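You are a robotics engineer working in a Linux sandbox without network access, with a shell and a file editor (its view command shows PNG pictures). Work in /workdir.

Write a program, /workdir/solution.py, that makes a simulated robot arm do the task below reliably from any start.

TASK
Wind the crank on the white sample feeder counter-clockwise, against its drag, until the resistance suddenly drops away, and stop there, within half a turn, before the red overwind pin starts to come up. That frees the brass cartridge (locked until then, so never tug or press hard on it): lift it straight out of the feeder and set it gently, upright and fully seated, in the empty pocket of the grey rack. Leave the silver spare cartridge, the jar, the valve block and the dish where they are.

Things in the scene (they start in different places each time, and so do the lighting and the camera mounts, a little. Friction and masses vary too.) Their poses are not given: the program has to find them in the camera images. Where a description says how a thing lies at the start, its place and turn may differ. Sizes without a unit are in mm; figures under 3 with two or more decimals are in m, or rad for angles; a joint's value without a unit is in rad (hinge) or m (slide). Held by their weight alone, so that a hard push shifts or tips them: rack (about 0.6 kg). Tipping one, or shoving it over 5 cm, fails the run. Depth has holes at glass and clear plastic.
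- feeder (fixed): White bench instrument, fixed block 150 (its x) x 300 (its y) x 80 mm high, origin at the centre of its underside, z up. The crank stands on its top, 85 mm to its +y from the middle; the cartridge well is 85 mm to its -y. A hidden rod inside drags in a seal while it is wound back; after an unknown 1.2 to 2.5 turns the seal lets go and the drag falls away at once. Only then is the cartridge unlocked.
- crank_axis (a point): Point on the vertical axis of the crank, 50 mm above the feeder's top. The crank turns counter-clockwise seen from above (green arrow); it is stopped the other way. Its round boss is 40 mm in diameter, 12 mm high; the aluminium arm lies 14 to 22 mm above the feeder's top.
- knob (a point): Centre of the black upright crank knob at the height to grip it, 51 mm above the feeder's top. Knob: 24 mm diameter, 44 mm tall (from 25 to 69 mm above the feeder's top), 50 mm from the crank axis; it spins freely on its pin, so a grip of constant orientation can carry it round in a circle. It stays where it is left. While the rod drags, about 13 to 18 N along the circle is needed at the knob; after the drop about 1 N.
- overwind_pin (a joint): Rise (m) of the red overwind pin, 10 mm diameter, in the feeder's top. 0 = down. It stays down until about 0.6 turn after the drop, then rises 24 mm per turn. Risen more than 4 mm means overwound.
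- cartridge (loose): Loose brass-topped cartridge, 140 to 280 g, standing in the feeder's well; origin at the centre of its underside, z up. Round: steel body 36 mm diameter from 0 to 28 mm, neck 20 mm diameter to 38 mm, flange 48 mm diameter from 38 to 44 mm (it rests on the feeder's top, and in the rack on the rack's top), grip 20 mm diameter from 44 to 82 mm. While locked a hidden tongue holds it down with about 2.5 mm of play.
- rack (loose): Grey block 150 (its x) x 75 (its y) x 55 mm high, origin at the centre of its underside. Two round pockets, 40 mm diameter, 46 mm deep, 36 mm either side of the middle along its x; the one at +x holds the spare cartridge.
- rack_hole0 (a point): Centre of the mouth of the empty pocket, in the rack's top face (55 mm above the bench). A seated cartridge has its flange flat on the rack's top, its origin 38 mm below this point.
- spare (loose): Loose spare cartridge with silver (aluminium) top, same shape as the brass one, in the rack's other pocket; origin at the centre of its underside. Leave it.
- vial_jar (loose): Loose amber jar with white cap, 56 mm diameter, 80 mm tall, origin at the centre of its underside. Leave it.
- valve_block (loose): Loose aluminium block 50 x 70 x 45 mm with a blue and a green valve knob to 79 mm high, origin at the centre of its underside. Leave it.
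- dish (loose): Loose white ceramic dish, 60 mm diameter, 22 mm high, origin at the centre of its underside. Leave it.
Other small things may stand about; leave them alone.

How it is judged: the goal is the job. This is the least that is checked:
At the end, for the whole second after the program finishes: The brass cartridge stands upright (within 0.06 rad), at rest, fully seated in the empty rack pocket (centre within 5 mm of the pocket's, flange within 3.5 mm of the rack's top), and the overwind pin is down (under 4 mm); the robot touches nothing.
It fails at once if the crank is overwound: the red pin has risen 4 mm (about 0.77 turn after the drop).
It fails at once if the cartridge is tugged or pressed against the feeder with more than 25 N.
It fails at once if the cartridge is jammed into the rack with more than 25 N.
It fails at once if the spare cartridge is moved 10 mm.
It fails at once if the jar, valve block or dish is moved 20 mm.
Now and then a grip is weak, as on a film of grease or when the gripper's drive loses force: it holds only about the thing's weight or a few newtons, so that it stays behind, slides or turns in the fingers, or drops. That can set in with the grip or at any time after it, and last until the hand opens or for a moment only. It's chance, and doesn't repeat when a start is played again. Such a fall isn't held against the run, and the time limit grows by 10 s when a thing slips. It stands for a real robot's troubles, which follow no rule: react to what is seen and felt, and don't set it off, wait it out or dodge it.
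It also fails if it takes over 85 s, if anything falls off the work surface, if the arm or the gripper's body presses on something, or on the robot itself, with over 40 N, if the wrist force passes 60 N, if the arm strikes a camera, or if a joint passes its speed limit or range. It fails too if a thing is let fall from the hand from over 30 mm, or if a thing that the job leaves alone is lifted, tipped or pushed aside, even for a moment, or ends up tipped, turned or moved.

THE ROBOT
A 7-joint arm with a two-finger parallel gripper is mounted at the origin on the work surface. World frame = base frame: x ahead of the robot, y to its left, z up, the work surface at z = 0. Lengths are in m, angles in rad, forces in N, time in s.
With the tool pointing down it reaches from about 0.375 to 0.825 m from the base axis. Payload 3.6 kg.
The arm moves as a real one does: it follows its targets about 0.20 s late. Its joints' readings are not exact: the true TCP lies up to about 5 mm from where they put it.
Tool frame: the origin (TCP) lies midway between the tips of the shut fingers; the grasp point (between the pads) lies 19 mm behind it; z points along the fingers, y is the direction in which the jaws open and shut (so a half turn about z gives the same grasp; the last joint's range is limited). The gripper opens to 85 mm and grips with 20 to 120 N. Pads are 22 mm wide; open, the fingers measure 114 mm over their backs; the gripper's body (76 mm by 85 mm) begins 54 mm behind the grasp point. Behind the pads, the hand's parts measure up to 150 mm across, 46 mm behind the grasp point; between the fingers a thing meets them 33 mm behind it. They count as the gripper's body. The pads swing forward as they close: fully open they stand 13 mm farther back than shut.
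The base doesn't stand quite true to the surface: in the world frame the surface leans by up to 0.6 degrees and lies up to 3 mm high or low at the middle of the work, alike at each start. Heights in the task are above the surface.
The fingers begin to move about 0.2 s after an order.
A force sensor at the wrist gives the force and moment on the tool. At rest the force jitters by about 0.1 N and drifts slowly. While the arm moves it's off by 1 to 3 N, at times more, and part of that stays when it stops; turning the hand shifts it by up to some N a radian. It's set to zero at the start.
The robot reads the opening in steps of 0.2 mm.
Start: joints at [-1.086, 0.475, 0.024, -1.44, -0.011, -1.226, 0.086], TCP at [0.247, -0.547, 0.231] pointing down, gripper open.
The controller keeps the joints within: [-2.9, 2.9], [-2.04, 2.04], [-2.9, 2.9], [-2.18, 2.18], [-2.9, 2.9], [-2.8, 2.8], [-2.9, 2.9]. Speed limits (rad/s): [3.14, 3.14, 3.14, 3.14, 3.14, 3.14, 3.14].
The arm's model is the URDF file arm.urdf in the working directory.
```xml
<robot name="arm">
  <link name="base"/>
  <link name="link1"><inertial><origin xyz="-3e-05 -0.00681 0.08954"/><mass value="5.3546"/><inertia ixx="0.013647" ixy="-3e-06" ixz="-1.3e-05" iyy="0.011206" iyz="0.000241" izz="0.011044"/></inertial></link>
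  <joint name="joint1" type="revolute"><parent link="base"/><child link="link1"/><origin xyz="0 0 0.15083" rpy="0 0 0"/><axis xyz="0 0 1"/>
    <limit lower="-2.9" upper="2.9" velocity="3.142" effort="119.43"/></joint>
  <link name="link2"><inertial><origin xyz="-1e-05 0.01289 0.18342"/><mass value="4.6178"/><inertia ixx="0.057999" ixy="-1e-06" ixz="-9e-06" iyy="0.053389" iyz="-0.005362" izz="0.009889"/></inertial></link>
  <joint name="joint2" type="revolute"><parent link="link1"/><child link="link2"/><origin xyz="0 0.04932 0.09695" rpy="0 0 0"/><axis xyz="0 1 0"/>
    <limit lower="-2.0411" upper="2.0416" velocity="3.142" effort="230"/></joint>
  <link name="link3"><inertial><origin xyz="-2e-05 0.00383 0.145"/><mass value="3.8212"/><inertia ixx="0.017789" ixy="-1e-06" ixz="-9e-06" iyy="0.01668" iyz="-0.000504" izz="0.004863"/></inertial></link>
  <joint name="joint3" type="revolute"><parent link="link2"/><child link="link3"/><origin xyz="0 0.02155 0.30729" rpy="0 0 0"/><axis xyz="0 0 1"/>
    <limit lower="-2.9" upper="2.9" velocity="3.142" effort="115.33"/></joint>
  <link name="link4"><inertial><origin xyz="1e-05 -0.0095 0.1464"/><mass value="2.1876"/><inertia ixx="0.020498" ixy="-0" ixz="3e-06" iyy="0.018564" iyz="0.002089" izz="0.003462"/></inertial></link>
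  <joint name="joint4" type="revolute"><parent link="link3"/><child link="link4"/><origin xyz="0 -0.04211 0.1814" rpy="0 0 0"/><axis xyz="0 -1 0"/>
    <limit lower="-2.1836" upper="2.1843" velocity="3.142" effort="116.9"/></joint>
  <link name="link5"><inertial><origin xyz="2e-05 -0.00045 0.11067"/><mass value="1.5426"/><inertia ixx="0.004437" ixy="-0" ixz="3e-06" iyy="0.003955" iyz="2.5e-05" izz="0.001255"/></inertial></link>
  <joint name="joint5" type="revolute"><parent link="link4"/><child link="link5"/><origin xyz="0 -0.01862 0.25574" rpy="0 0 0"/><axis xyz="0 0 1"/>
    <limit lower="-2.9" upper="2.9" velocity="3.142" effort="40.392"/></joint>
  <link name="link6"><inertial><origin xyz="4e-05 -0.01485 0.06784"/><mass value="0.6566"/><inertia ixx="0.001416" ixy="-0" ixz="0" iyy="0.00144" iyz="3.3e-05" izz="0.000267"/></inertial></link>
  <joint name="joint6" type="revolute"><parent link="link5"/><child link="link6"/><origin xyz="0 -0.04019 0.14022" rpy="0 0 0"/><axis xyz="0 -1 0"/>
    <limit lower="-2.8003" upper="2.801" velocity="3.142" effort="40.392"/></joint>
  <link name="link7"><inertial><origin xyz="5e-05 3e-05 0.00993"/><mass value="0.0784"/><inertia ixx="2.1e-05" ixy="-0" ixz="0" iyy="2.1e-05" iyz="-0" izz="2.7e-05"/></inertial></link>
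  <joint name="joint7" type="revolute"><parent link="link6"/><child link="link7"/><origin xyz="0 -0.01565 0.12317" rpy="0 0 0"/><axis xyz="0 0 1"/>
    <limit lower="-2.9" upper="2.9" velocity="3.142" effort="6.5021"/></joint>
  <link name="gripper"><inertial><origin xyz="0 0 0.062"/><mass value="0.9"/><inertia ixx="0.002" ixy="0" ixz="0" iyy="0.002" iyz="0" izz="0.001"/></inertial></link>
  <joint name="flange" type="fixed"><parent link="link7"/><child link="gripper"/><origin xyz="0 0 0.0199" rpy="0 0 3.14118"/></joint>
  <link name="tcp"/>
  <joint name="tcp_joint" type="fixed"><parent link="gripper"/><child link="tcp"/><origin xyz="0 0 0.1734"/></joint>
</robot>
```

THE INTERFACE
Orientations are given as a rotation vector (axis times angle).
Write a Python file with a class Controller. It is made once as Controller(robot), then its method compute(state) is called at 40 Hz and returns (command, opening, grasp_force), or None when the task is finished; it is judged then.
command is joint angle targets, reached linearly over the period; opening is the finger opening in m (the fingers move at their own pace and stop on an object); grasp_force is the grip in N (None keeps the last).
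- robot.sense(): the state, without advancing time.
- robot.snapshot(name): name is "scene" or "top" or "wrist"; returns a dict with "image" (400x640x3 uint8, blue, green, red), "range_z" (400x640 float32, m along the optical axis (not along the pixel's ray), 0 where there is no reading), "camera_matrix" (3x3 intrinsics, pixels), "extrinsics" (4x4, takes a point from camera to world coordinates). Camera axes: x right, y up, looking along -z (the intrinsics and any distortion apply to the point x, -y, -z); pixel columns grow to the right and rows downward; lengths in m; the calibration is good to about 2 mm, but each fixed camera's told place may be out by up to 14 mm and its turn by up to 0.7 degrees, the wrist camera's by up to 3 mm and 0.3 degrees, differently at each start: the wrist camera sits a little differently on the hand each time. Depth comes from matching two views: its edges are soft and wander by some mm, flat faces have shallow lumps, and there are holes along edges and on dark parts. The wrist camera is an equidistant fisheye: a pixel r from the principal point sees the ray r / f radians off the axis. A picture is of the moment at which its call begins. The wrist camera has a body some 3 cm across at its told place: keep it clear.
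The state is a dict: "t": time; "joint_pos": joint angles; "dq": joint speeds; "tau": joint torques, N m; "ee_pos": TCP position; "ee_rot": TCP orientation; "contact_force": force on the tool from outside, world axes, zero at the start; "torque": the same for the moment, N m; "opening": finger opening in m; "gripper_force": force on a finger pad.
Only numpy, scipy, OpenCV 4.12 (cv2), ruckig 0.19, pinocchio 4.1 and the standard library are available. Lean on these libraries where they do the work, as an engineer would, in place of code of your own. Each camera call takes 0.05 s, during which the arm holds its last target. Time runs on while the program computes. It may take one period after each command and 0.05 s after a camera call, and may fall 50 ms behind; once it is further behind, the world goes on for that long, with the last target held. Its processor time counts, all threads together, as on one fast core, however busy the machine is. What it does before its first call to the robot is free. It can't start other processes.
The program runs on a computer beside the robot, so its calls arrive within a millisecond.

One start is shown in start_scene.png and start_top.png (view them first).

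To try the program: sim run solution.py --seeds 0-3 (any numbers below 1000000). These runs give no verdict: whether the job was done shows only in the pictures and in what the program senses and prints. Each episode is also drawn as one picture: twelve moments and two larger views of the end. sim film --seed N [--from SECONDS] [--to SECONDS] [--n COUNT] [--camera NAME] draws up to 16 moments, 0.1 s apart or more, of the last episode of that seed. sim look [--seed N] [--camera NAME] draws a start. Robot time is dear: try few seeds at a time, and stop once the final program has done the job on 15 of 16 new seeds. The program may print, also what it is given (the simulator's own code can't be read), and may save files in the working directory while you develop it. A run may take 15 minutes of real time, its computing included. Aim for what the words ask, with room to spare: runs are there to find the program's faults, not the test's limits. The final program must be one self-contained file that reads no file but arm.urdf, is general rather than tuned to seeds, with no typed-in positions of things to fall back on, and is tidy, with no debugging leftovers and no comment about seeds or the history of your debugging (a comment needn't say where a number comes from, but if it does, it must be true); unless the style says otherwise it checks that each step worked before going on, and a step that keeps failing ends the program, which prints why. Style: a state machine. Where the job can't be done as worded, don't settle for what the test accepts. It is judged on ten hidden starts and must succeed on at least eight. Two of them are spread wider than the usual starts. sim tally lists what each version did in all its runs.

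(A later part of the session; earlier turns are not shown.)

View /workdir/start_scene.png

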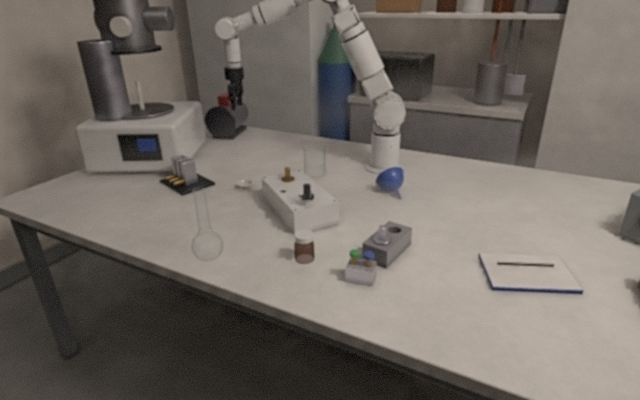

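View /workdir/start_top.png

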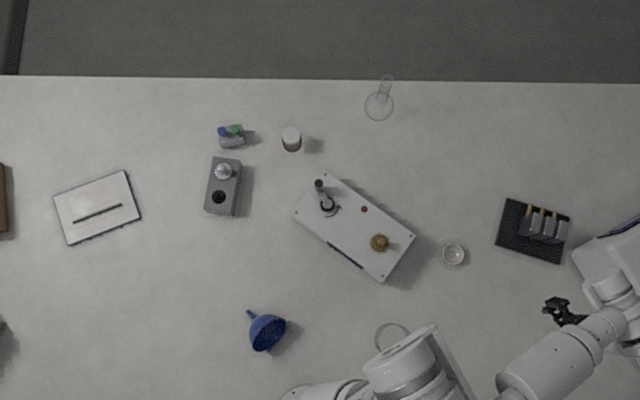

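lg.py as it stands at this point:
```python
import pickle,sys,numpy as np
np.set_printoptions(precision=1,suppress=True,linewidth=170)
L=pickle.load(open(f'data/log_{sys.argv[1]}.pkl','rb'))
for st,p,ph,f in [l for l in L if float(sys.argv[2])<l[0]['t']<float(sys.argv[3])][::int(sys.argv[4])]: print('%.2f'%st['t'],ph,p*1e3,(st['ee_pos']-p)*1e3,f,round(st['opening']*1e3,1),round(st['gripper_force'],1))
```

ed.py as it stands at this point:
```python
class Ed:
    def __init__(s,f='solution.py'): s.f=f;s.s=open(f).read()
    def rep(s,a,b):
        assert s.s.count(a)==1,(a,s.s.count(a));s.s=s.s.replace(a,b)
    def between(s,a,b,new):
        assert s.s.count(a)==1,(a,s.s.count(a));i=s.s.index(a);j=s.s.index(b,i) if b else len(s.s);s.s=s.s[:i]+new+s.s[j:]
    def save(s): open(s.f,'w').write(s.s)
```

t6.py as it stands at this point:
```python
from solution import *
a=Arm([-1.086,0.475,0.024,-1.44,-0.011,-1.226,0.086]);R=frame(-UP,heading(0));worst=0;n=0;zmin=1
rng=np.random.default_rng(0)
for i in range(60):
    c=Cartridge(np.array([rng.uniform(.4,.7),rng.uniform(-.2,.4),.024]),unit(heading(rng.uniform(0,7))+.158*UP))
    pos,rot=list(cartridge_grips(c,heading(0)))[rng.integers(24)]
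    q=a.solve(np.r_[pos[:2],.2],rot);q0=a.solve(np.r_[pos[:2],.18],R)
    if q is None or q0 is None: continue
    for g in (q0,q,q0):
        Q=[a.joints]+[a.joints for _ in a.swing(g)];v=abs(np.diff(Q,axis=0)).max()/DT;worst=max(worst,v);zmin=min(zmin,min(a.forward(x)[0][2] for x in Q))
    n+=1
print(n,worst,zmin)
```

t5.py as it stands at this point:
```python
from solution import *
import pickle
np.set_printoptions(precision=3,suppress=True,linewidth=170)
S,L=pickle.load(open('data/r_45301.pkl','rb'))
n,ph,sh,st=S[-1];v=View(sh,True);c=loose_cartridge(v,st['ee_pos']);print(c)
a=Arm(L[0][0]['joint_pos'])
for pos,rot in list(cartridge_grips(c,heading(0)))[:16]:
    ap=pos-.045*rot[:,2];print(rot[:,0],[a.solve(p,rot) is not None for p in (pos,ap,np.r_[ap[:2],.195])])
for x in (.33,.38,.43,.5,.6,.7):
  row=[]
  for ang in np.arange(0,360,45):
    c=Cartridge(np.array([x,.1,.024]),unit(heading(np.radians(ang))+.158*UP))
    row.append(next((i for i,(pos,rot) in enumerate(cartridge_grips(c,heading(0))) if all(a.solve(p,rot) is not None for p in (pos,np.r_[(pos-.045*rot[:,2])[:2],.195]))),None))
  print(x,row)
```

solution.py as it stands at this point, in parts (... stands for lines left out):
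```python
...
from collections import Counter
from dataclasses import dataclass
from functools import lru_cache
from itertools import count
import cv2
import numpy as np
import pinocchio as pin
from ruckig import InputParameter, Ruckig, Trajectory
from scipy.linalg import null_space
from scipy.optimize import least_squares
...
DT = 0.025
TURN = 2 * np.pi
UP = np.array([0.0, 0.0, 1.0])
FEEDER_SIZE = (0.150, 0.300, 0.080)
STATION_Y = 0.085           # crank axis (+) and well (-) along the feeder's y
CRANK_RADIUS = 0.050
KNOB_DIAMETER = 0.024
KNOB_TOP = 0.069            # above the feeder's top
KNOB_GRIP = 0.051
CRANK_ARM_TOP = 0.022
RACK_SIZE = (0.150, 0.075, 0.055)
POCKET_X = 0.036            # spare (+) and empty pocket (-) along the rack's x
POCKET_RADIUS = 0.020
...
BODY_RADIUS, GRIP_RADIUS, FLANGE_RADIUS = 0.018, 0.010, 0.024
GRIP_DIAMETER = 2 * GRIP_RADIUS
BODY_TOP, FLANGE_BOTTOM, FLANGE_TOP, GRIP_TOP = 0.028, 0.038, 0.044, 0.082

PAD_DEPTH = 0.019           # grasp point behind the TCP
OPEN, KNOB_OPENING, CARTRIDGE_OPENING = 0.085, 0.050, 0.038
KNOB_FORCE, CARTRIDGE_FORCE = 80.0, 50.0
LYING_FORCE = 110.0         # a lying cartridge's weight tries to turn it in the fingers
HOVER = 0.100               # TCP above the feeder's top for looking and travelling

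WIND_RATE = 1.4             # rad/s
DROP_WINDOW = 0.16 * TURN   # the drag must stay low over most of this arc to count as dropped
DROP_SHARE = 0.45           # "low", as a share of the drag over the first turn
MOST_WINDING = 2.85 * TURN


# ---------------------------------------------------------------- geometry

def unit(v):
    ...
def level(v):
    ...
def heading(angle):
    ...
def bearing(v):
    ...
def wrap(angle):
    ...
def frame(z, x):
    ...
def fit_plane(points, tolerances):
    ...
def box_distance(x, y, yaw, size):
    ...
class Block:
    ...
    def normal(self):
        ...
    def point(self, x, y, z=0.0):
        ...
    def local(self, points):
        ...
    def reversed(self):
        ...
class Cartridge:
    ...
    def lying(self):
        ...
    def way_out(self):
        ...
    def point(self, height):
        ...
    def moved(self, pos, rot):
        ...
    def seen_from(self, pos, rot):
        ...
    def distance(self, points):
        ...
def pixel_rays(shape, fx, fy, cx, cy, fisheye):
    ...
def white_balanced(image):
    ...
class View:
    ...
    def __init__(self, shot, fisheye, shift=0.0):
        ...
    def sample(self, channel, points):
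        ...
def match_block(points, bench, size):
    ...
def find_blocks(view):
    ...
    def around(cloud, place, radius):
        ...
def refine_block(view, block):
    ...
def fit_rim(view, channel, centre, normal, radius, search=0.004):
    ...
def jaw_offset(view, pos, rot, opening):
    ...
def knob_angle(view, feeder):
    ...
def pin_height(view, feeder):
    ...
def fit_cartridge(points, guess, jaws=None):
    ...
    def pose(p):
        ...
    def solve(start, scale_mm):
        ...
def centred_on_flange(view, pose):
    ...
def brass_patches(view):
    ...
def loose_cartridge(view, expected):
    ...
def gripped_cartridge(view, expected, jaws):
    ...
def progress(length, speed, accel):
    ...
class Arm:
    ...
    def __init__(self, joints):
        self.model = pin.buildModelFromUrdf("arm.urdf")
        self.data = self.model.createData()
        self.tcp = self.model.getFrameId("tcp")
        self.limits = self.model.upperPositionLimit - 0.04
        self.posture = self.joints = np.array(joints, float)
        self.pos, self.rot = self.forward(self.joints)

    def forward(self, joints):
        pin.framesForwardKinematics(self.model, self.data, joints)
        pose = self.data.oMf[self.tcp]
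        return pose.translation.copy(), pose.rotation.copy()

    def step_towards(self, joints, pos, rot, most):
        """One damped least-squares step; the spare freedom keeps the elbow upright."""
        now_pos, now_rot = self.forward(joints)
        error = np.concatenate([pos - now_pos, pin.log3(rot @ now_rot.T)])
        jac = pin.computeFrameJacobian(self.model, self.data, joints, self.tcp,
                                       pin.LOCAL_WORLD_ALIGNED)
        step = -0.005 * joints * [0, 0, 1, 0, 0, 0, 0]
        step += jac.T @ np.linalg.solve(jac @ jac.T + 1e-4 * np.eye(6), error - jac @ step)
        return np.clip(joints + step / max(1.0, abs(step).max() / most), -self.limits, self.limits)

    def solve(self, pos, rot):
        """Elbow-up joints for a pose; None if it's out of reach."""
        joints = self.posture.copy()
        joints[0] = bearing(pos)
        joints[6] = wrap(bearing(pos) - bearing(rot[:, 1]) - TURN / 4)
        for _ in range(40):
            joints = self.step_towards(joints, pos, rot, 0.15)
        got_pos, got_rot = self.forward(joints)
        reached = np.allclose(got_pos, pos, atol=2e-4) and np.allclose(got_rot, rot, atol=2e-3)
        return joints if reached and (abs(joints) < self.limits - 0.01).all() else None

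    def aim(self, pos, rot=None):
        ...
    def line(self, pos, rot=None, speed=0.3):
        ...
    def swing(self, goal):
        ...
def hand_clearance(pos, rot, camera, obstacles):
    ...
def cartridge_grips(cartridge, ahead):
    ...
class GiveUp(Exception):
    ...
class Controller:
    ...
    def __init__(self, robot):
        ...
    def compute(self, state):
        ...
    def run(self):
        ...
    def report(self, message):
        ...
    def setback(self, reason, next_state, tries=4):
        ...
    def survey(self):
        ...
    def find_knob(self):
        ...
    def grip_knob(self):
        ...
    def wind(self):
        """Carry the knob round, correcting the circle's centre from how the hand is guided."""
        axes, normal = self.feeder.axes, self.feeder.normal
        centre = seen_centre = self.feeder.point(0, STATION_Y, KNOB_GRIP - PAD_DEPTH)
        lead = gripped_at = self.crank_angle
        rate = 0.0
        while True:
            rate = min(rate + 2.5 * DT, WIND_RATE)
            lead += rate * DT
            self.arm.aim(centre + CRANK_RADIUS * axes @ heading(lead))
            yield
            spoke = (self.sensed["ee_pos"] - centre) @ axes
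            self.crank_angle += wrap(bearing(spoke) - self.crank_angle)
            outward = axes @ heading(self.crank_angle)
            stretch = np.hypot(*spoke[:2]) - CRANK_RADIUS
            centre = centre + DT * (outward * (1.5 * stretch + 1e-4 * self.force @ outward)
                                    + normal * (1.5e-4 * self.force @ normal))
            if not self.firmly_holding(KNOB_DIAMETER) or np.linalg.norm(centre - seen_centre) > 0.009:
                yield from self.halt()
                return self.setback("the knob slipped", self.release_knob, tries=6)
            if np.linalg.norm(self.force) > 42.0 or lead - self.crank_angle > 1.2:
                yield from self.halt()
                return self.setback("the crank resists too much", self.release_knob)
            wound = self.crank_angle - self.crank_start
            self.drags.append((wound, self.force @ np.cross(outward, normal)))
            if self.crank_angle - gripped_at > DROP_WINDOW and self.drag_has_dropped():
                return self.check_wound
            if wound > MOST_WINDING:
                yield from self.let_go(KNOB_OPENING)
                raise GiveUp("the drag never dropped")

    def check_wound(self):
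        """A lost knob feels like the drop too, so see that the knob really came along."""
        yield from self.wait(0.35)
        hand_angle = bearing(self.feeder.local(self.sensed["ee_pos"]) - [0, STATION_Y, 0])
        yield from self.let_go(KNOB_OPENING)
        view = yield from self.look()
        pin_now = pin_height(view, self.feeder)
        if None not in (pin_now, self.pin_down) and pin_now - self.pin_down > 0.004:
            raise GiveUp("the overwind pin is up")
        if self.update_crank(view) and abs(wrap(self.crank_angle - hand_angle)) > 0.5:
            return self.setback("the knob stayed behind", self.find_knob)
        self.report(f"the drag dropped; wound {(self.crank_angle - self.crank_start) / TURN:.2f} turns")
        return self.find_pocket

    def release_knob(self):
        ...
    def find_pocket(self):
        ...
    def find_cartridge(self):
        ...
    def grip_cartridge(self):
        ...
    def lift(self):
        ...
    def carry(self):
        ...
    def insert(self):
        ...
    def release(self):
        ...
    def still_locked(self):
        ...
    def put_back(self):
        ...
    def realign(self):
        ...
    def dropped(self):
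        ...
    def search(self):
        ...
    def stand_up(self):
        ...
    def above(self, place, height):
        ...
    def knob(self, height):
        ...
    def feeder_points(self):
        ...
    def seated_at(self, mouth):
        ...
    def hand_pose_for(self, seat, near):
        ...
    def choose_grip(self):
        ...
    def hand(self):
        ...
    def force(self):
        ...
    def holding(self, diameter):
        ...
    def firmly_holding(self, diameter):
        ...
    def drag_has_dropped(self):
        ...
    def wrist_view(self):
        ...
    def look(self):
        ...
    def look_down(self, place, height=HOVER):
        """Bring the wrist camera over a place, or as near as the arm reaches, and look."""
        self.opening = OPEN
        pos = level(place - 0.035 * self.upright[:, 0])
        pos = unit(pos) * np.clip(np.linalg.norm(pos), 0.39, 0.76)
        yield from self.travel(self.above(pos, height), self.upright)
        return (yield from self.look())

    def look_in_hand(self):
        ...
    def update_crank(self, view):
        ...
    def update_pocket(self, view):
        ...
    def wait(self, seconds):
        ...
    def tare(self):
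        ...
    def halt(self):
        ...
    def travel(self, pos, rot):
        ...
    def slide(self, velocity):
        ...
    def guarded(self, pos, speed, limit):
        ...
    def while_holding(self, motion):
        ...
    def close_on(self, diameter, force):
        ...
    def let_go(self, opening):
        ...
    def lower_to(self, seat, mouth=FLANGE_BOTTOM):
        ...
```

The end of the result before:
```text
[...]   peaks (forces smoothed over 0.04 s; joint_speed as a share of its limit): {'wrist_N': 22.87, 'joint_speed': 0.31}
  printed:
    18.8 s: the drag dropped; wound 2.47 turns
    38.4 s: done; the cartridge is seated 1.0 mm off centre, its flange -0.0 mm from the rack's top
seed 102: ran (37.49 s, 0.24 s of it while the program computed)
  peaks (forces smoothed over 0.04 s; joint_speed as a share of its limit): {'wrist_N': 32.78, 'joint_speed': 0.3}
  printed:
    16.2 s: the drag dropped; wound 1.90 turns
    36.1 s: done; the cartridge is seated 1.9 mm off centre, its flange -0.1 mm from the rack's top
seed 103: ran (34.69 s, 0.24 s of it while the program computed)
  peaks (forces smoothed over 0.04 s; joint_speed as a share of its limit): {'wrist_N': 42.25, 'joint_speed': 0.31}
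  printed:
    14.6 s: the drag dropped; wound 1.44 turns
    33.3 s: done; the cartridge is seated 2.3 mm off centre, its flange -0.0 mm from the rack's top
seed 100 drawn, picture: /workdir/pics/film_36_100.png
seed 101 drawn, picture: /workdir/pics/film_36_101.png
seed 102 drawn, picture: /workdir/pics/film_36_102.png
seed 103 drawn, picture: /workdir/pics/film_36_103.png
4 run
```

```bash
cd /workdir; cat solution.py devtail.py > dev.py; sim run dev.py --seeds 103; f=$(ls -t data/log_* | head -1); i=${f#data/log_}; python3 lg.py ${i%.pkl} 5.3 13.5 5
```

View /workdir/pics/film_36_103.png

```text
seed 103: ran (34.76 s, 0.33 s of it while the program computed)
  peaks (forces smoothed over 0.04 s; joint_speed as a share of its limit): {'wrist_N': 43.16, 'joint_speed': 0.31}
  printed:
    14.6 s: the drag dropped; wound 1.43 turns
     drag 9.0 (p5 7.0) after -1.1; drop at 1.25, stop +0.18 turn pin 2.4 2.8
    33.3 s: done; the cartridge is seated 2.0 mm off centre, its flange -0.0 mm from the rack's top
     final off [-1.6 -1.2  0. ] rack moved [-0.2  0.1 -0.1]
     id 99555 survey@0.0 find_knob@0.3 grip_knob@2.9[7N] wind@6.1[23N] check_wound@12.8 find_pocket@14.6 find_cartridge@16.2 grip_cartridge@18.2[8N][0.9 0.  7.2]-0deg lift@21.0[7N][0.6 0.  7.2]-0deg carry@23.6 insert@26.1[5N][1.  0.  7.4]0deg release@31.1[7N] find_cartridge@32.3
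seed 103 drawn, picture: /workdir/pics/film_37_103.png
1 run
5.33 grip_knob [477.7  17.9 107.8] [ 0.  -0.   1.1] [-0.2  0.2  0.3] 50.1 0.0
5.45 grip_knob [477.7  17.9 107.8] [0.1 0.  0.4] [0.1 0.  0. ] 50.1 0.0
5.58 grip_knob [477.7  17.9 107.8] [0.1 0.  0.2] [ 0.1 -0.1 -0. ] 50.1 0.0
5.70 grip_knob [477.7  17.9 107.8] [0.  0.  0.1] [ 0.  -0.1 -0.1] 40.4 0.0
5.83 grip_knob [477.7  17.9 107.8] [ 0.1 -0.1  0.2] [ 0.4 -1.   6.2] 22.6 75.9
5.95 grip_knob [477.7  17.9 107.8] [ 0.1 -0.1  0.2] [ 0.3 -0.3  6.2] 22.6 80.6
6.08 grip_knob [477.7  17.9 107.8] [ 0.1 -0.1  0.2] [ 0.2 -0.5  5.9] 22.6 80.6
6.20 wind [477.7  19.1 107.9] [ 0.1 -1.3  0.1] [ 0.2 -0.5  5.9] 22.6 80.6
6.33 wind [477.5  22.2 108. ] [ 0.2 -4.4 -0.1] [ 0.3 -1.   5.9] 22.6 80.6
6.45 wind [476.8  27.2 108.1] [ 0.9 -9.4 -0.2] [ 0.3 -0.7  6.8] 22.6 80.6
6.58 wind [475.   34.  108.3] [  2.7 -15.8  -0.4] [ 0.6 -2.6  5.6] 22.6 80.6
6.70 wind [471.6  41.9 108.5] [  6.  -21.1  -0.7] [ 3.9 -7.5 10.4] 22.6 80.6
6.83 wind [466.7  49.1 108.8] [  9.9 -22.4  -0.8] [ 8.3 -7.2  6.6] 22.6 80.3
6.95 wind [460.7  55.5 109. ] [ 13.5 -20.8  -0.8] [14.6 -7.2  1.4] 22.6 80.0
7.08 wind [453.6  60.6 109.2] [ 15.8 -16.5  -0.9] [14.2 -3.5  1.9] 22.6 79.8
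7.20 wind [445.8  64.4 109.3] [ 17.1 -12.3  -0.9] [12.4  0.7  2.1] 22.6 79.8
7.33 wind [437.3  66.8 109.4] [18.1 -8.6 -1. ] [14.1  0.7  0.7] 22.6 79.8
7.45 wind [428.6  67.6 109.6] [17.9 -4.6 -1.1] [10.4  1.5  2.5] 22.6 79.8
7.58 wind [419.9  66.9 109.7] [18.2 -1.3 -1.1] [11.5  0.8  0.3] 22.6 79.8
7.70 wind [411.4  64.7 109.8] [16.9  2.1 -1.3] [8.3 0.2 2.2] 22.6 79.8
7.83 wind [403.4  61.  109.9] [16.8  5.2 -1.2] [10.9  2.   0.3] 22.6 79.5
7.95 wind [396.2  56.  110. ] [14.8  7.8 -1.4] [7.4 3.8 2.9] 22.6 79.9
8.07 wind [389.9  49.9 110. ] [13.9 10.8 -1.3] [ 9.7  4.1 -1.4] 22.6 79.6
8.20 wind [384.8  42.8 110. ] [11.4 12.9 -1.4] [6.3 4.4 1.5] 22.6 79.7
8.32 wind [381.   34.9 110. ] [ 9.8 15.6 -1.2] [ 4.5  8.8 -3.2] 22.6 79.7
8.45 wind [378.7  26.5 109.9] [ 7.9 18.3 -0.9] [-2.  11.  -7.1] 22.6 79.3
8.57 wind [377.8  17.8 109.7] [ 4.8 19.6 -0.5] [-7.7 14.5 -8.9] 22.6 79.0
8.70 wind [378.3   9.1 109.5] [ 1.3 19.7 -0.4] [-13.8  12.7  -3.6] 22.6 79.4
8.82 wind [380.4   0.6 109.3] [-2.2 19.1 -0.1] [-10.7  10.8 -12.2] 22.6 78.9
8.95 wind [384.   -7.3 109. ] [-5.6 16.9 -0.2] [-3.1  8.6 -4.9] 22.6 79.3
9.07 wind [388.9 -14.5 108.9] [-8.8 16.1 -0.6] [-3.4 10.5  7.9] 22.6 80.7
9.20 wind [395.  -20.8 109. ] [-11.3  13.8  -0.7] [-3.1  7.9  8.4] 22.6 80.8
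9.32 wind [402.2 -25.9 109. ] [-13.6  11.8  -0.9] [-3.2  7.3  8.6] 22.6 81.0
9.45 wind [410.1 -29.6 109.1] [-15.5   9.3  -1. ] [-4.3  6.4  8.9] 22.6 81.1
9.57 wind [418.5 -32.  109.2] [-18.    7.2  -1.2] [-9.3  6.2 13.5] 22.6 81.6
9.70 wind [427.2 -32.8 109.3] [-18.7   3.9  -1.3] [-7.4  2.9 10.5] 22.6 81.5
9.82 wind [435.9 -32.1 109.4] [-20.2   0.9  -1.6] [-11.1   1.1  12.8] 22.6 81.6
9.95 wind [444.4 -29.9 109.5] [-19.6  -2.7  -1.6] [-8.1  1.2  8.5] 22.6 81.5
10.07 wind [452.3 -26.3 109.6] [-19.9  -6.2  -1.8] [-10.2   0.7   9.4] 22.6 81.5
10.20 wind [459.5 -21.3 109.7] [-18.5  -9.6  -1.9] [-8.  -0.3  5.8] 22.6 81.3
10.32 wind [465.7 -15.1 109.8] [-17.7 -13.3  -2. ] [-9.6 -2.1  6.4] 22.6 81.3
10.45 wind [470.8  -8.  109.9] [-17.5 -17.8  -2.2] [-12.6  -3.1   6.3] 22.6 81.1
10.57 wind [474.5  -0.1 110. ] [-14.3 -20.6  -2.1] [-7.3 -4.5  0.8] 22.6 80.7
10.70 wind [476.8   8.3 110. ] [-11.8 -24.2  -2. ] [-4.6 -8.6 -1.8] 22.6 80.5
10.82 wind [477.7  17.  110. ] [ -7.3 -25.5  -1.8] [ -0.4 -11.3  -6.7] 22.6 80.1
10.95 wind [477.   25.7 109.9] [ -2.9 -26.2  -1.5] [  6.  -11.   -9.9] 22.6 79.8
11.07 wind [474.8  34.1 109.8] [  1.6 -26.   -1.2] [ 11.7 -12.6 -14.2] 22.6 79.4
11.20 wind [471.3  42.  109.6] [  6.  -24.6  -1.1] [ 12.8  -8.3 -10.8] 22.6 79.5
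11.32 wind [466.3  49.2 109.6] [ 10.2 -22.9  -1.2] [13.  -8.5 -3.4] 22.6 80.3
11.45 wind [460.2  55.4 109.6] [ 13.5 -19.6  -1.2] [14.8 -5.  -2.7] 22.6 80.3
11.57 wind [453.1  60.5 109.7] [ 15.7 -15.4  -1.3] [13.4 -0.6 -1.4] 22.6 80.4
11.70 wind [445.2  64.2 109.8] [ 17.1 -11.6  -1.2] [14.3  1.  -2.5] 22.6 80.4
11.82 wind [436.7  66.5 109.8] [17.6 -7.5 -1.3] [11.7  2.7  1.4] 22.3 80.9
11.95 wind [428.   67.2 109.9] [17.1 -3.6 -1.4] [ 8.9 -0.1  0.4] 22.3 80.9
12.07 wind [419.3  66.4 110.1] [15.7 -0.1 -1.6] [ 5.4 -0.3  4.6] 22.6 81.3
12.20 wind [410.8  64.1 110.2] [16.1  2.7 -1.6] [8.2 1.4 1.4] 22.6 81.1
12.32 wind [402.9  60.4 110.4] [11.1  4.5 -1.9] [-3.6  1.4  9.9] 22.6 81.9
12.45 wind [395.8  55.3 110.6] [ 9.8  6.3 -2. ] [-2.1  0.6  7.5] 22.6 81.8
12.57 wind [389.6  49.1 110.7] [ 8.8  8.3 -2. ] [-0.4 -1.2  3.2] 22.6 81.6
12.70 wind [384.6  42.  110.7] [ 8.  10.4 -1.8] [ 0.1 -0.2 -4.7] 22.3 80.6
12.82 check_wound [383.   38.9 110.7] [ 4.6  7.7 -1.5] [  1.9  -0.3 -16. ] 22.3 79.4
12.95 check_wound [383.   38.9 110.7] [ 1.4  2.5 -1.2] [  0.4   0.1 -24.2] 22.3 79.2
13.07 check_wound [383.   38.9 110.7] [ 0.3  0.4 -0.9] [  0.6  -0.1 -32.9] 22.3 79.6
13.20 check_wound [383.   38.9 110.7] [ 0.1 -0.1 -0.7] [  0.7  -0.2 -39.7] 22.3 79.9
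13.32 check_wound [383.   38.9 110.7] [ 0.1 -0.3 -0.2] [-6.2 -1.5 -4.6] 24.8 0.0
13.45 check_wound [383.   38.9 110.7] [3.9 0.2 2.8] [-0.1 -0.4 -0.1] 43.2 0.0
```

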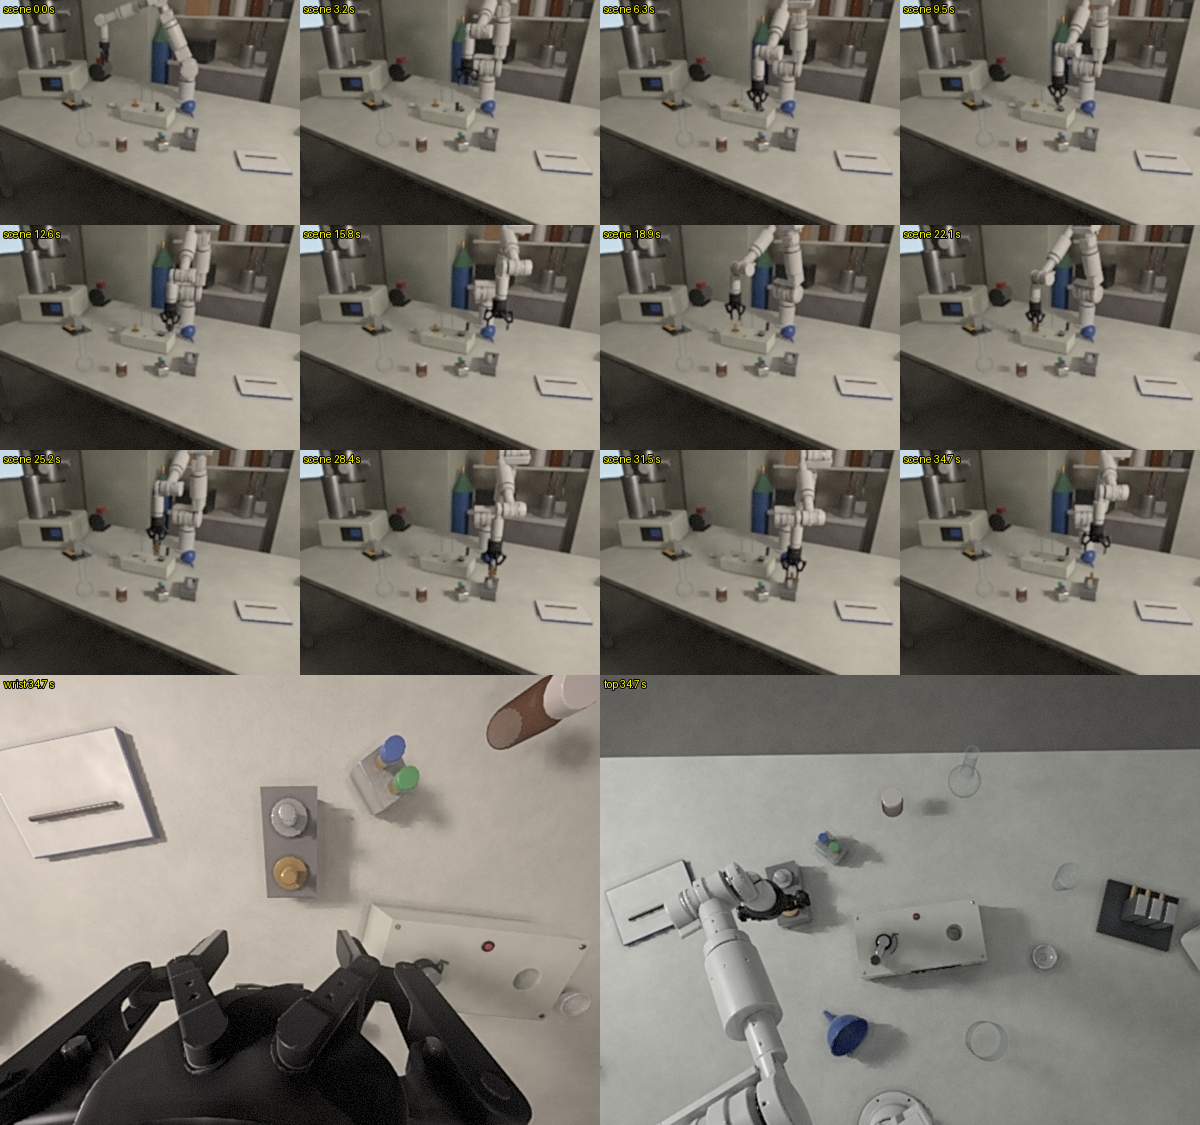

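```bash
cd /workdir; python3 - <<'E'
from ed import Ed
e=Ed()
e.between("            stretch = np.hypot","            if not self.firmly_holding(KNOB",'''            for direction, offset in ((outward, np.hypot(*spoke[:2]) - CRANK_RADIUS),
                                      (normal, spoke[2])):
                centre = centre + DT * direction * (1.5 * offset + 1e-4 * self.force @ direction)
''')
e.rep('''        yield from self.wait(0.35)
        hand_angle = bearing(self.feeder.local(self.sensed["ee_pos"]) - [0, STATION_Y, 0])
''','''        hand_angle = bearing(self.feeder.local(self.arm.pos) - [0, STATION_Y, 0])
''')
e.rep("upperPositionLimit - 0.04","upperPositionLimit - 0.025")
e.save()
from solution import *
a=Arm([-1.086,0.475,0.024,-1.44,-0.011,-1.226,0.086]);R=frame(-UP,heading(0))
for z in(.06,.085,.11,.18,.21,.28):
    r=[x for x in np.arange(.28,.9,.005) if a.solve(np.array([x,0,z]),R) is not None];print(z,round(min(r),3),round(max(r),3))
E
cat solution.py devtail.py > dev.py; sim run dev.py --seeds 102-103
```

```text
0.06 0.41 0.885
0.085 0.4 0.88
0.11 0.39 0.875
0.18 0.35 0.86
0.21 0.33 0.85
0.28 0.28 0.825
seed 102: ran (37.28 s, 0.31 s of it while the program computed)
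  peaks (forces smoothed over 0.04 s; joint_speed as a share of its limit): {'wrist_N': 27.93, 'joint_speed': 0.3}
  printed:
    15.9 s: the drag dropped; wound 1.90 turns
     drag 9.0 (p5 6.2) after -1.5; drop at 1.73, stop +0.16 turn pin 2.5 2.4
    35.9 s: done; the cartridge is seated 1.4 mm off centre, its flange -0.0 mm from the rack's top
     final off [ 0.1 -1.4 -0. ] rack moved [-0.5 -0.2  0. ]
     id 58917 survey@0.0 find_knob@0.3 grip_knob@2.6[5N] wind@5.6[28N] check_wound@14.3 find_pocket@15.9 find_cartridge@17.6 grip_cartridge@19.8[5N][ 0.3 -0.2  7.3]0deg lift@22.6[4N][-0.2 -0.5  7.4]0deg carry@25.2 insert@28.4[5N][ 0.6 -0.2  7.4]0deg release@33.6[5N] find_cartridge@34.8
seed 103: ran (34.2 s, 0.33 s of it while the program computed)
  peaks (forces smoothed over 0.04 s; joint_speed as a share of its limit): {'wrist_N': 21.2, 'joint_speed': 0.31}
  printed:
    14.0 s: the drag dropped; wound 1.43 turns
     drag 8.9 (p5 3.2) after 0.3; drop at 1.28, stop +0.14 turn pin 2.4 2.7
    32.8 s: done; the cartridge is seated 2.0 mm off centre, its flange -0.0 mm from the rack's top
     final off [-1.8 -0.9 -0. ] rack moved [-0.1  0.1 -0. ]
     id 99555 survey@0.0 find_knob@0.3 grip_knob@2.9[7N] wind@6.1[23N] check_wound@12.5 find_pocket@14.0 find_cartridge@15.6 grip_cartridge@17.6[8N][0.9 0.  7.2]-0deg lift@20.4[7N][1.  0.3 7.3]-0deg carry@23.0 insert@25.5[5N][1.1 0.3 7.3]-0deg release@30.5[6N] find_cartridge@31.8
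seed 102 drawn, picture: /workdir/pics/film_39_102.png
seed 103 drawn, picture: /workdir/pics/film_39_103.png
2 run
```

```bash
cd /workdir; cat > t8.py <<'E'
from solution import *
np.set_printoptions(precision=2,suppress=True,linewidth=170)
a=Arm([-1.086,0.475,0.024,-1.44,-0.011,-1.226,0.086]);R=frame(-UP,heading(0))
for z in (.065,.11):
  for x in (.36,.375,.39,.42):
    row=[]
    for q3 in (-1.2,-.9,-.6,-.3,0,.3,.6,.9,1.2):
        def f(v):
            q=np.insert(v,2,q3);p,r=a.forward(q);return np.r_[p-[x,0,z],pin.log3(r@R.T)]
        s=least_squares(f,[-q3*.7,.3,-2.1,0,-.7,0]);row.append(s.x[2])
    print(z,x,np.array(row))
import pickle,glob
for f in glob.glob('data/log_*'):
    L=pickle.load(open(f,'rb'));r=lambda ph:[np.hypot(*l[1][:2]) for l in L if l[2]==ph]
    print('%.3f %.3f %.3f'%(min(r('wind')),r('lift')[0],r('insert')[-1]),end=' | ')
E
python3 t8.py
```

```text
0.065 0.36 [-2.03 -2.07 -2.14 -2.21 -2.27 -2.34 -2.4  -2.45 -2.49]
0.065 0.375 [-2.   -2.04 -2.1  -2.17 -2.24 -2.3  -2.36 -2.41 -2.46]
0.065 0.39 [-1.96 -2.   -2.06 -2.13 -2.2  -2.27 -2.33 -2.38 -2.42]
0.065 0.42 [-1.88 -1.92 -1.98 -2.05 -2.12 -2.19 -2.25 -2.31 -2.36]
0.11 0.36 [-2.   -2.05 -2.11 -2.17 -2.23 -2.28 -2.33 -2.37 -2.41]
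0.11 0.375 [-1.97 -2.01 -2.07 -2.13 -2.19 -2.25 -2.3  -2.34 -2.38]
0.11 0.39 [-1.93 -1.97 -2.03 -2.1  -2.16 -2.21 -2.27 -2.31 -2.35]
0.11 0.42 [-1.85 -1.9  -1.96 -2.02 -2.08 -2.14 -2.2  -2.25 -2.29]
0.430 0.493 0.583 | 0.392 0.537 0.610 | 0.450 0.497 0.546 | 0.431 0.570 0.503 | 0.557 0.637 0.479 | 0.378 0.474 0.576 | 0.515 0.470 0.522 | 0.414 0.427 0.652 | 0.464 0.495 0.648 | 0.479 0.575 0.560 | 0.589 0.590 0.630 | 0.505 0.559 0.600 | 0.432 0.417 0.606 | 0.483 0.508 0.627 | 0.608 0.595 0.630 |
```

```bash
cd /workdir; python3 - <<'E'
from ed import Ed
e=Ed()
e.rep('''        step = -0.005 * joints * [0, 0, 1, 0, 0, 0, 0]
''','''        step = np.zeros(7)
        step[2] = 0.005 * (ELBOW_SWIVEL - joints[2])
''')
e.rep("the spare freedom keeps the elbow upright.","the spare freedom keeps the elbow's swivel.")
e.rep('''        joints[0] = bearing(pos)
''','''        joints[0], joints[2] = bearing(pos) - ELBOW_SWIVEL, ELBOW_SWIVEL
''')
e.rep('''
WIND_RATE =''','''ELBOW_SWIVEL = -0.6         # joint 3; turned this way, the hand gets closer to the base

WIND_RATE =''')
e.save()
from solution import *
np.set_printoptions(precision=2,suppress=True)
a=Arm([-1.086,0.475,0.024,-1.44,-0.011,-1.226,0.086]);R=frame(-UP,heading(0))
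for z in(.06,.085,.11,.18,.21,.28):
    r=[x for x in np.arange(.28,.9,.005) if a.solve(np.array([x,0,z]),R) is not None];print(z,round(min(r),3),round(max(r),3),len(r),a.solve(np.array([.4,0,z]),R),a.solve(np.array([.7,0,z]),R))
print(all(a.solve(r*heading(b)+UP*z,frame(-UP,heading(y))) is not None for r in(.39,.55,.76) for b in(-.7,0,1) for z in(.07,.18,.28) for y in(-1.6,0,1.6)))
E
OMP_NUM_THREADS=1 python3 t6.py; OMP_NUM_THREADS=1 python3 t5.py | tail -6
```

```text
0.06 0.37 0.885 104 [ 0.47  0.49 -0.45 -2.07  0.35 -0.65 -0.22] [ 0.23  0.91 -0.34 -1.2   0.3  -1.08 -0.13]
0.085 0.36 0.88 105 [ 0.5   0.45 -0.49 -2.05  0.32 -0.72 -0.19] [ 0.24  0.89 -0.35 -1.18  0.3  -1.12 -0.12]
0.11 0.35 0.875 106 [ 0.53  0.41 -0.52 -2.02  0.29 -0.78 -0.16] [ 0.24  0.86 -0.36 -1.16  0.29 -1.17 -0.12]
0.18 0.31 0.855 110 [ 0.61  0.3  -0.59 -1.94  0.21 -0.96 -0.08] [ 0.24  0.81 -0.37 -1.07  0.28 -1.3  -0.1 ]
0.21 0.29 0.85 113 [ 0.64  0.26 -0.61 -1.9   0.18 -1.03 -0.05] [ 0.24  0.79 -0.38 -1.03  0.27 -1.37 -0.09]
0.28 0.28 0.82 109 [ 0.68  0.19 -0.64 -1.78  0.12 -1.21  0.01] [ 0.22  0.76 -0.38 -0.9   0.26 -1.52 -0.07]
True
43 1.913210463375301 0.18000001895159476
0.33 [1, 0, 0, 10, None, 22, 16, 1]
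0.38 [1, 0, 0, 8, 14, 18, 0, 0]
0.43 [1, 0, 0, 2, 6, 6, 0, 0]
0.5 [1, 0, 0, 0, 2, 2, 0, 0]
0.6 [1, 0, 0, 0, 0, 0, 0, 0]
0.7 [3, 2, 0, 0, 0, 0, 0, 0]
```

```bash
cd /workdir; python3 - <<'E'
from ed import Ed
e=Ed()
e.rep("def step_towards(self, joints, pos, rot, most):","def step_towards(self, joints, pos, rot, most, swivel_gain=0.005):")
e.rep("step[2] = 0.005 *","step[2] = swivel_gain *")
e.rep('''        for _ in range(40):
            joints = self.step_towards(joints, pos, rot, 0.15)
''','''        for swivel_gain in np.linspace(0.6, 0.0, 40):
            joints = self.step_towards(joints, pos, rot, 0.15, swivel_gain)
''')
e.rep("0.39, 0.76)","0.35, 0.78)")
e.save()
from solution import *
np.set_printoptions(precision=2,suppress=True)
a=Arm([-1.086,0.475,0.024,-1.44,-0.011,-1.226,0.086]);R=frame(-UP,heading(0))
for z in(.06,.11,.18,.28):
    r=[x for x in np.arange(.28,.9,.005) if a.solve(np.array([x,0,z]),R) is not None];print(z,round(min(r),3),round(max(r),3),len(r),a.solve(np.array([.4,0,z]),R),a.solve(np.array([.7,0,z]),R))
print(all(a.solve(r*heading(b)+UP*z,frame(-UP,heading(y))) is not None for r in(.35,.55,.78) for b in(-.7,0,1) for z in(.17,.28) for y in(-1.6,0,1.6)))
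E
OMP_NUM_THREADS=1 python3 t6.py; OMP_NUM_THREADS=1 python3 t5.py | tail -6; cat solution.py devtail.py > dev.py; sim run dev.py --seeds 103; cat solution.py devtail.py f_drop.py > dev_drop.py; sim run dev_drop.py --seeds 3,15
```

```text
0.06 0.36 0.88 105 [ 0.56  0.55 -0.59 -2.04  0.48 -0.69 -0.34] [ 0.33  1.   -0.6  -1.14  0.55 -1.15 -0.26]
0.11 0.345 0.875 107 [ 0.58  0.44 -0.6  -2.01  0.34 -0.79 -0.21] [ 0.33  0.95 -0.6  -1.1   0.51 -1.23 -0.23]
0.18 0.315 0.855 109 [ 0.61  0.31 -0.6  -1.94  0.21 -0.96 -0.08] [ 0.32  0.89 -0.6  -1.03  0.46 -1.35 -0.2 ]
0.28 0.28 0.82 109 [ 0.65  0.17 -0.6  -1.79  0.1  -1.21  0.02] [ 0.29  0.83 -0.6  -0.86  0.43 -1.55 -0.15]
True
42 1.9345920377200665 0.17999999993932483
0.33 [1, 0, 0, 10, None, 22, 5, 1]
0.38 [1, 0, 0, 6, 6, 6, 0, 1]
0.43 [1, 0, 0, 2, 6, 2, 0, 1]
0.5 [1, 0, 0, 0, 2, 0, 0, 0]
0.6 [1, 0, 0, 0, 0, 0, 0, 0]
0.7 [3, 2, 0, 0, 0, 0, 0, 0]
seed 103: ran (35.13 s, 0.36 s of it while the program computed)
  peaks (forces smoothed over 0.04 s; joint_speed as a share of its limit): {'wrist_N': 25.82, 'joint_speed': 0.31}
  printed:
    14.9 s: the drag dropped; wound 1.43 turns
     drag 8.8 (p5 7.5) after -1.3; drop at 1.25, stop +0.18 turn pin 2.8 2.9
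    33.7 s: done; the cartridge is seated 2.0 mm off centre, its flange +0.1 mm from the rack's top
     final off [-1.2 -1.5  0.1] rack moved [-0.   0.1 -0. ]
     id 99555 survey@0.0 find_knob@0.4 grip_knob@3.5[7N] wind@6.7[27N] check_wound@13.4 find_pocket@14.9 find_cartridge@16.5 grip_cartridge@18.4[8N][1.  0.  7.4]-1deg lift@21.2[7N][0.8 0.  7.4]-0deg carry@23.8 insert@26.3[6N][1.4 0.3 7.4]-0deg release@31.4[6N] find_cartridge@32.6
seed 103 drawn, picture: /workdir/pics/film_40_103.png
1 run
seed 3: ran (62.26 s, 1.21 s of it while the program computed)
  peaks (forces smoothed over 0.04 s; joint_speed as a share of its limit): {'wrist_N': 26.1, 'joint_speed': 0.59}
  printed:
    16.6 s: the drag dropped; wound 1.87 turns
     drag 9.0 (p5 7.2) after 0.6; drop at 1.69, stop +0.18 turn pin 2.7 3.1
    inject 2 27.175
    27.8 s: the cartridge fell from the fingers; next: find_pocket
    30.4 s: the cartridge has moved; next: find_cartridge
    60.7 s: done; the cartridge is seated 0.8 mm off centre, its flange -0.3 mm from the rack's top
     final off [-0.6 -0.6 -0.3] rack moved [-0.  -0.2 -0. ]
     id 87062 survey@0.0 find_knob@0.3 grip_knob@3.2[7N] wind@6.4[27N] check_wound@15.1 find_pocket@16.6 find_cartridge@18.2 grip_cartridge@20.1[6N][ 0.7 -0.2  6.9]0deg lift@22.9[6N][ 0.1 -0.2  7. ]0deg carry@25.5 dropped@27.4 find_pocket@27.8 find_cartridge@29.0 find_cartridge@30.4 grip_cartridge@31.7[3N][21.6 -0.  -7.8]-81deg lift@37.1[3N][21.5 -0.  -7.6]-80deg stand_up@38.2[4N][21.8 -0.  -8.1]-80deg release@43.9[3N] find_cartridge@45.4 grip_cartridge@47.2[5N][-0.   0.   6.9]0deg lift@50.0[4N][-0.3  0.   7. ]1deg carry@51.1 insert@53.5[5N][0.2 0.3 7. ]1deg release@58.5[7N] find_cartridge@59.7
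seed 15: ran (69.88 s, 0.83 s of it while the program computed)
  peaks (forces smoothed over 0.04 s; joint_speed as a share of its limit): {'wrist_N': 21.86, 'joint_speed': 0.6}
  printed:
    14.7 s: the drag dropped; wound 1.49 turns
     drag 8.9 (p5 7.3) after -1.6; drop at 1.30, stop +0.18 turn pin 2.8 2.7
    inject 0 25.3167
    25.9 s: the cartridge fell from the fingers; next: find_pocket
    29.2 s: the cartridge has moved; next: find_cartridge
    35.7 s: no firm grip on the cartridge; next: release
    68.3 s: done; the cartridge is seated 2.5 mm off centre, its flange -0.1 mm from the rack's top
     final off [-2.5 -0.5 -0.1] rack moved [ 0.2 -0.1  0.1]
     id 56480 survey@0.0 find_knob@0.3 grip_knob@3.1[6N] wind@6.3[23N] check_wound@13.2 find_pocket@14.7 find_cartridge@16.6 grip_cartridge@18.7[7N][0.9 0.3 7. ]-0deg lift@21.6[7N][0.9 0.3 7. ]0deg carry@24.1 dropped@25.6 find_pocket@25.9 find_cartridge@27.5 find_cartridge@29.2 grip_cartridge@30.7[5N][0.9 0.3 7. ]0deg release@35.7[2N] find_cartridge@37.5 grip_cartridge@39.7[5N][17.7 -0.   4.5]-50deg lift@44.8[5N][17.5 -0.   4.7]-50deg stand_up@46.0[6N][17.8 -0.   4.4]-50deg release@52.2[4N] find_cartridge@53.5 grip_cartridge@55.2[6N][0.5 0.3 7.1]0deg lift@58.0[5N][0.6 0.3 7.2]-0deg carry@59.1 insert@61.2[5N][0.9 0.3 7.1]0deg release@66.1[6N] find_cartridge@67.3
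seed 3 drawn, picture: /workdir/pics/film_42_3.png
seed 15 drawn, picture: /workdir/pics/film_42_15.png
2 run
```

```bash
cd /workdir; md5sum solution.py; sim run solution.py --seeds 2000-2007
```

```text
7545b0ecb704da630c29bf28a135d2f4  solution.py
seed 2000: ran (39.96 s, 0.26 s of it while the program computed)
  peaks (forces smoothed over 0.04 s; joint_speed as a share of its limit): {'wrist_N': 26.84, 'joint_speed': 0.34}
  printed:
    15.3 s: the drag dropped; wound 1.62 turns
    29.7 s: the cartridge won't go into the pocket; next: realign
    38.6 s: done; the cartridge is seated 0.5 mm off centre, its flange +0.1 mm from the rack's top
seed 2001: ran (36.83 s, 0.28 s of it while the program computed)
  peaks (forces smoothed over 0.04 s; joint_speed as a share of its limit): {'wrist_N': 30.8, 'joint_speed': 0.3}
  printed:
    15.5 s: the drag dropped; wound 1.70 turns
    35.5 s: done; the cartridge is seated 0.4 mm off centre, its flange +0.1 mm from the rack's top
seed 2002: ran (35.11 s, 0.31 s of it while the program computed)
  peaks (forces smoothed over 0.04 s; joint_speed as a share of its limit): {'wrist_N': 29.06, 'joint_speed': 0.3}
  printed:
    15.0 s: the drag dropped; wound 1.52 turns
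    33.8 s: done; the cartridge is seated 2.6 mm off centre, its flange -0.3 mm from the rack's top
seed 2003: ran (35.61 s, 0.26 s of it while the program computed)
  peaks (forces smoothed over 0.04 s; joint_speed as a share of its limit): {'wrist_N': 28.28, 'joint_speed': 0.31}
  printed:
    14.7 s: the drag dropped; wound 1.51 turns
    34.3 s: done; the cartridge is seated 1.1 mm off centre, its flange -0.2 mm from the rack's top
seed 2004: ran (34.12 s, 0.27 s of it while the program computed)
  peaks (forces smoothed over 0.04 s; joint_speed as a share of its limit): {'wrist_N': 22.24, 'joint_speed': 0.31}
  printed:
    14.3 s: the drag dropped; wound 1.38 turns
    32.8 s: done; the cartridge is seated 0.8 mm off centre, its flange -0.1 mm from the rack's top
seed 2005: ran (37.83 s, 0.28 s of it while the program computed)
  peaks (forces smoothed over 0.04 s; joint_speed as a share of its limit): {'wrist_N': 27.21, 'joint_speed': 0.31}
  printed:
    17.0 s: the drag dropped; wound 2.02 turns
    36.5 s: done; the cartridge is seated 1.9 mm off centre, its flange -0.1 mm from the rack's top
seed 2006: ran (40.37 s, 0.27 s of it while the program computed)
  peaks (forces smoothed over 0.04 s; joint_speed as a share of its limit): {'wrist_N': 25.76, 'joint_speed': 0.29}
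  printed:
    19.3 s: the drag dropped; wound 2.52 turns
    39.0 s: done; the cartridge is seated 1.5 mm off centre, its flange -0.0 mm from the rack's top
seed 2007: ran (38.58 s, 0.28 s of it while the program computed)
  peaks (forces smoothed over 0.04 s; joint_speed as a share of its limit): {'wrist_N': 24.16, 'joint_speed': 0.31}
  printed:
    17.4 s: the drag dropped; wound 2.05 turns
    37.2 s: done; the cartridge is seated 2.4 mm off centre, its flange -0.3 mm from the rack's top
seed 2000 drawn, picture: /workdir/pics/film_50_2000.png
seed 2001 drawn, picture: /workdir/pics/film_50_2001.png
seed 2002 drawn, picture: /workdir/pics/film_50_2002.png
seed 2003 drawn, picture: /workdir/pics/film_50_2003.png
seed 2004 drawn, picture: /workdir/pics/film_50_2004.png
seed 2005 drawn, picture: /workdir/pics/film_50_2005.png
seed 2006 drawn, picture: /workdir/pics/film_50_2006.png
seed 2007 drawn, picture: /workdir/pics/film_50_2007.png
8 run
```

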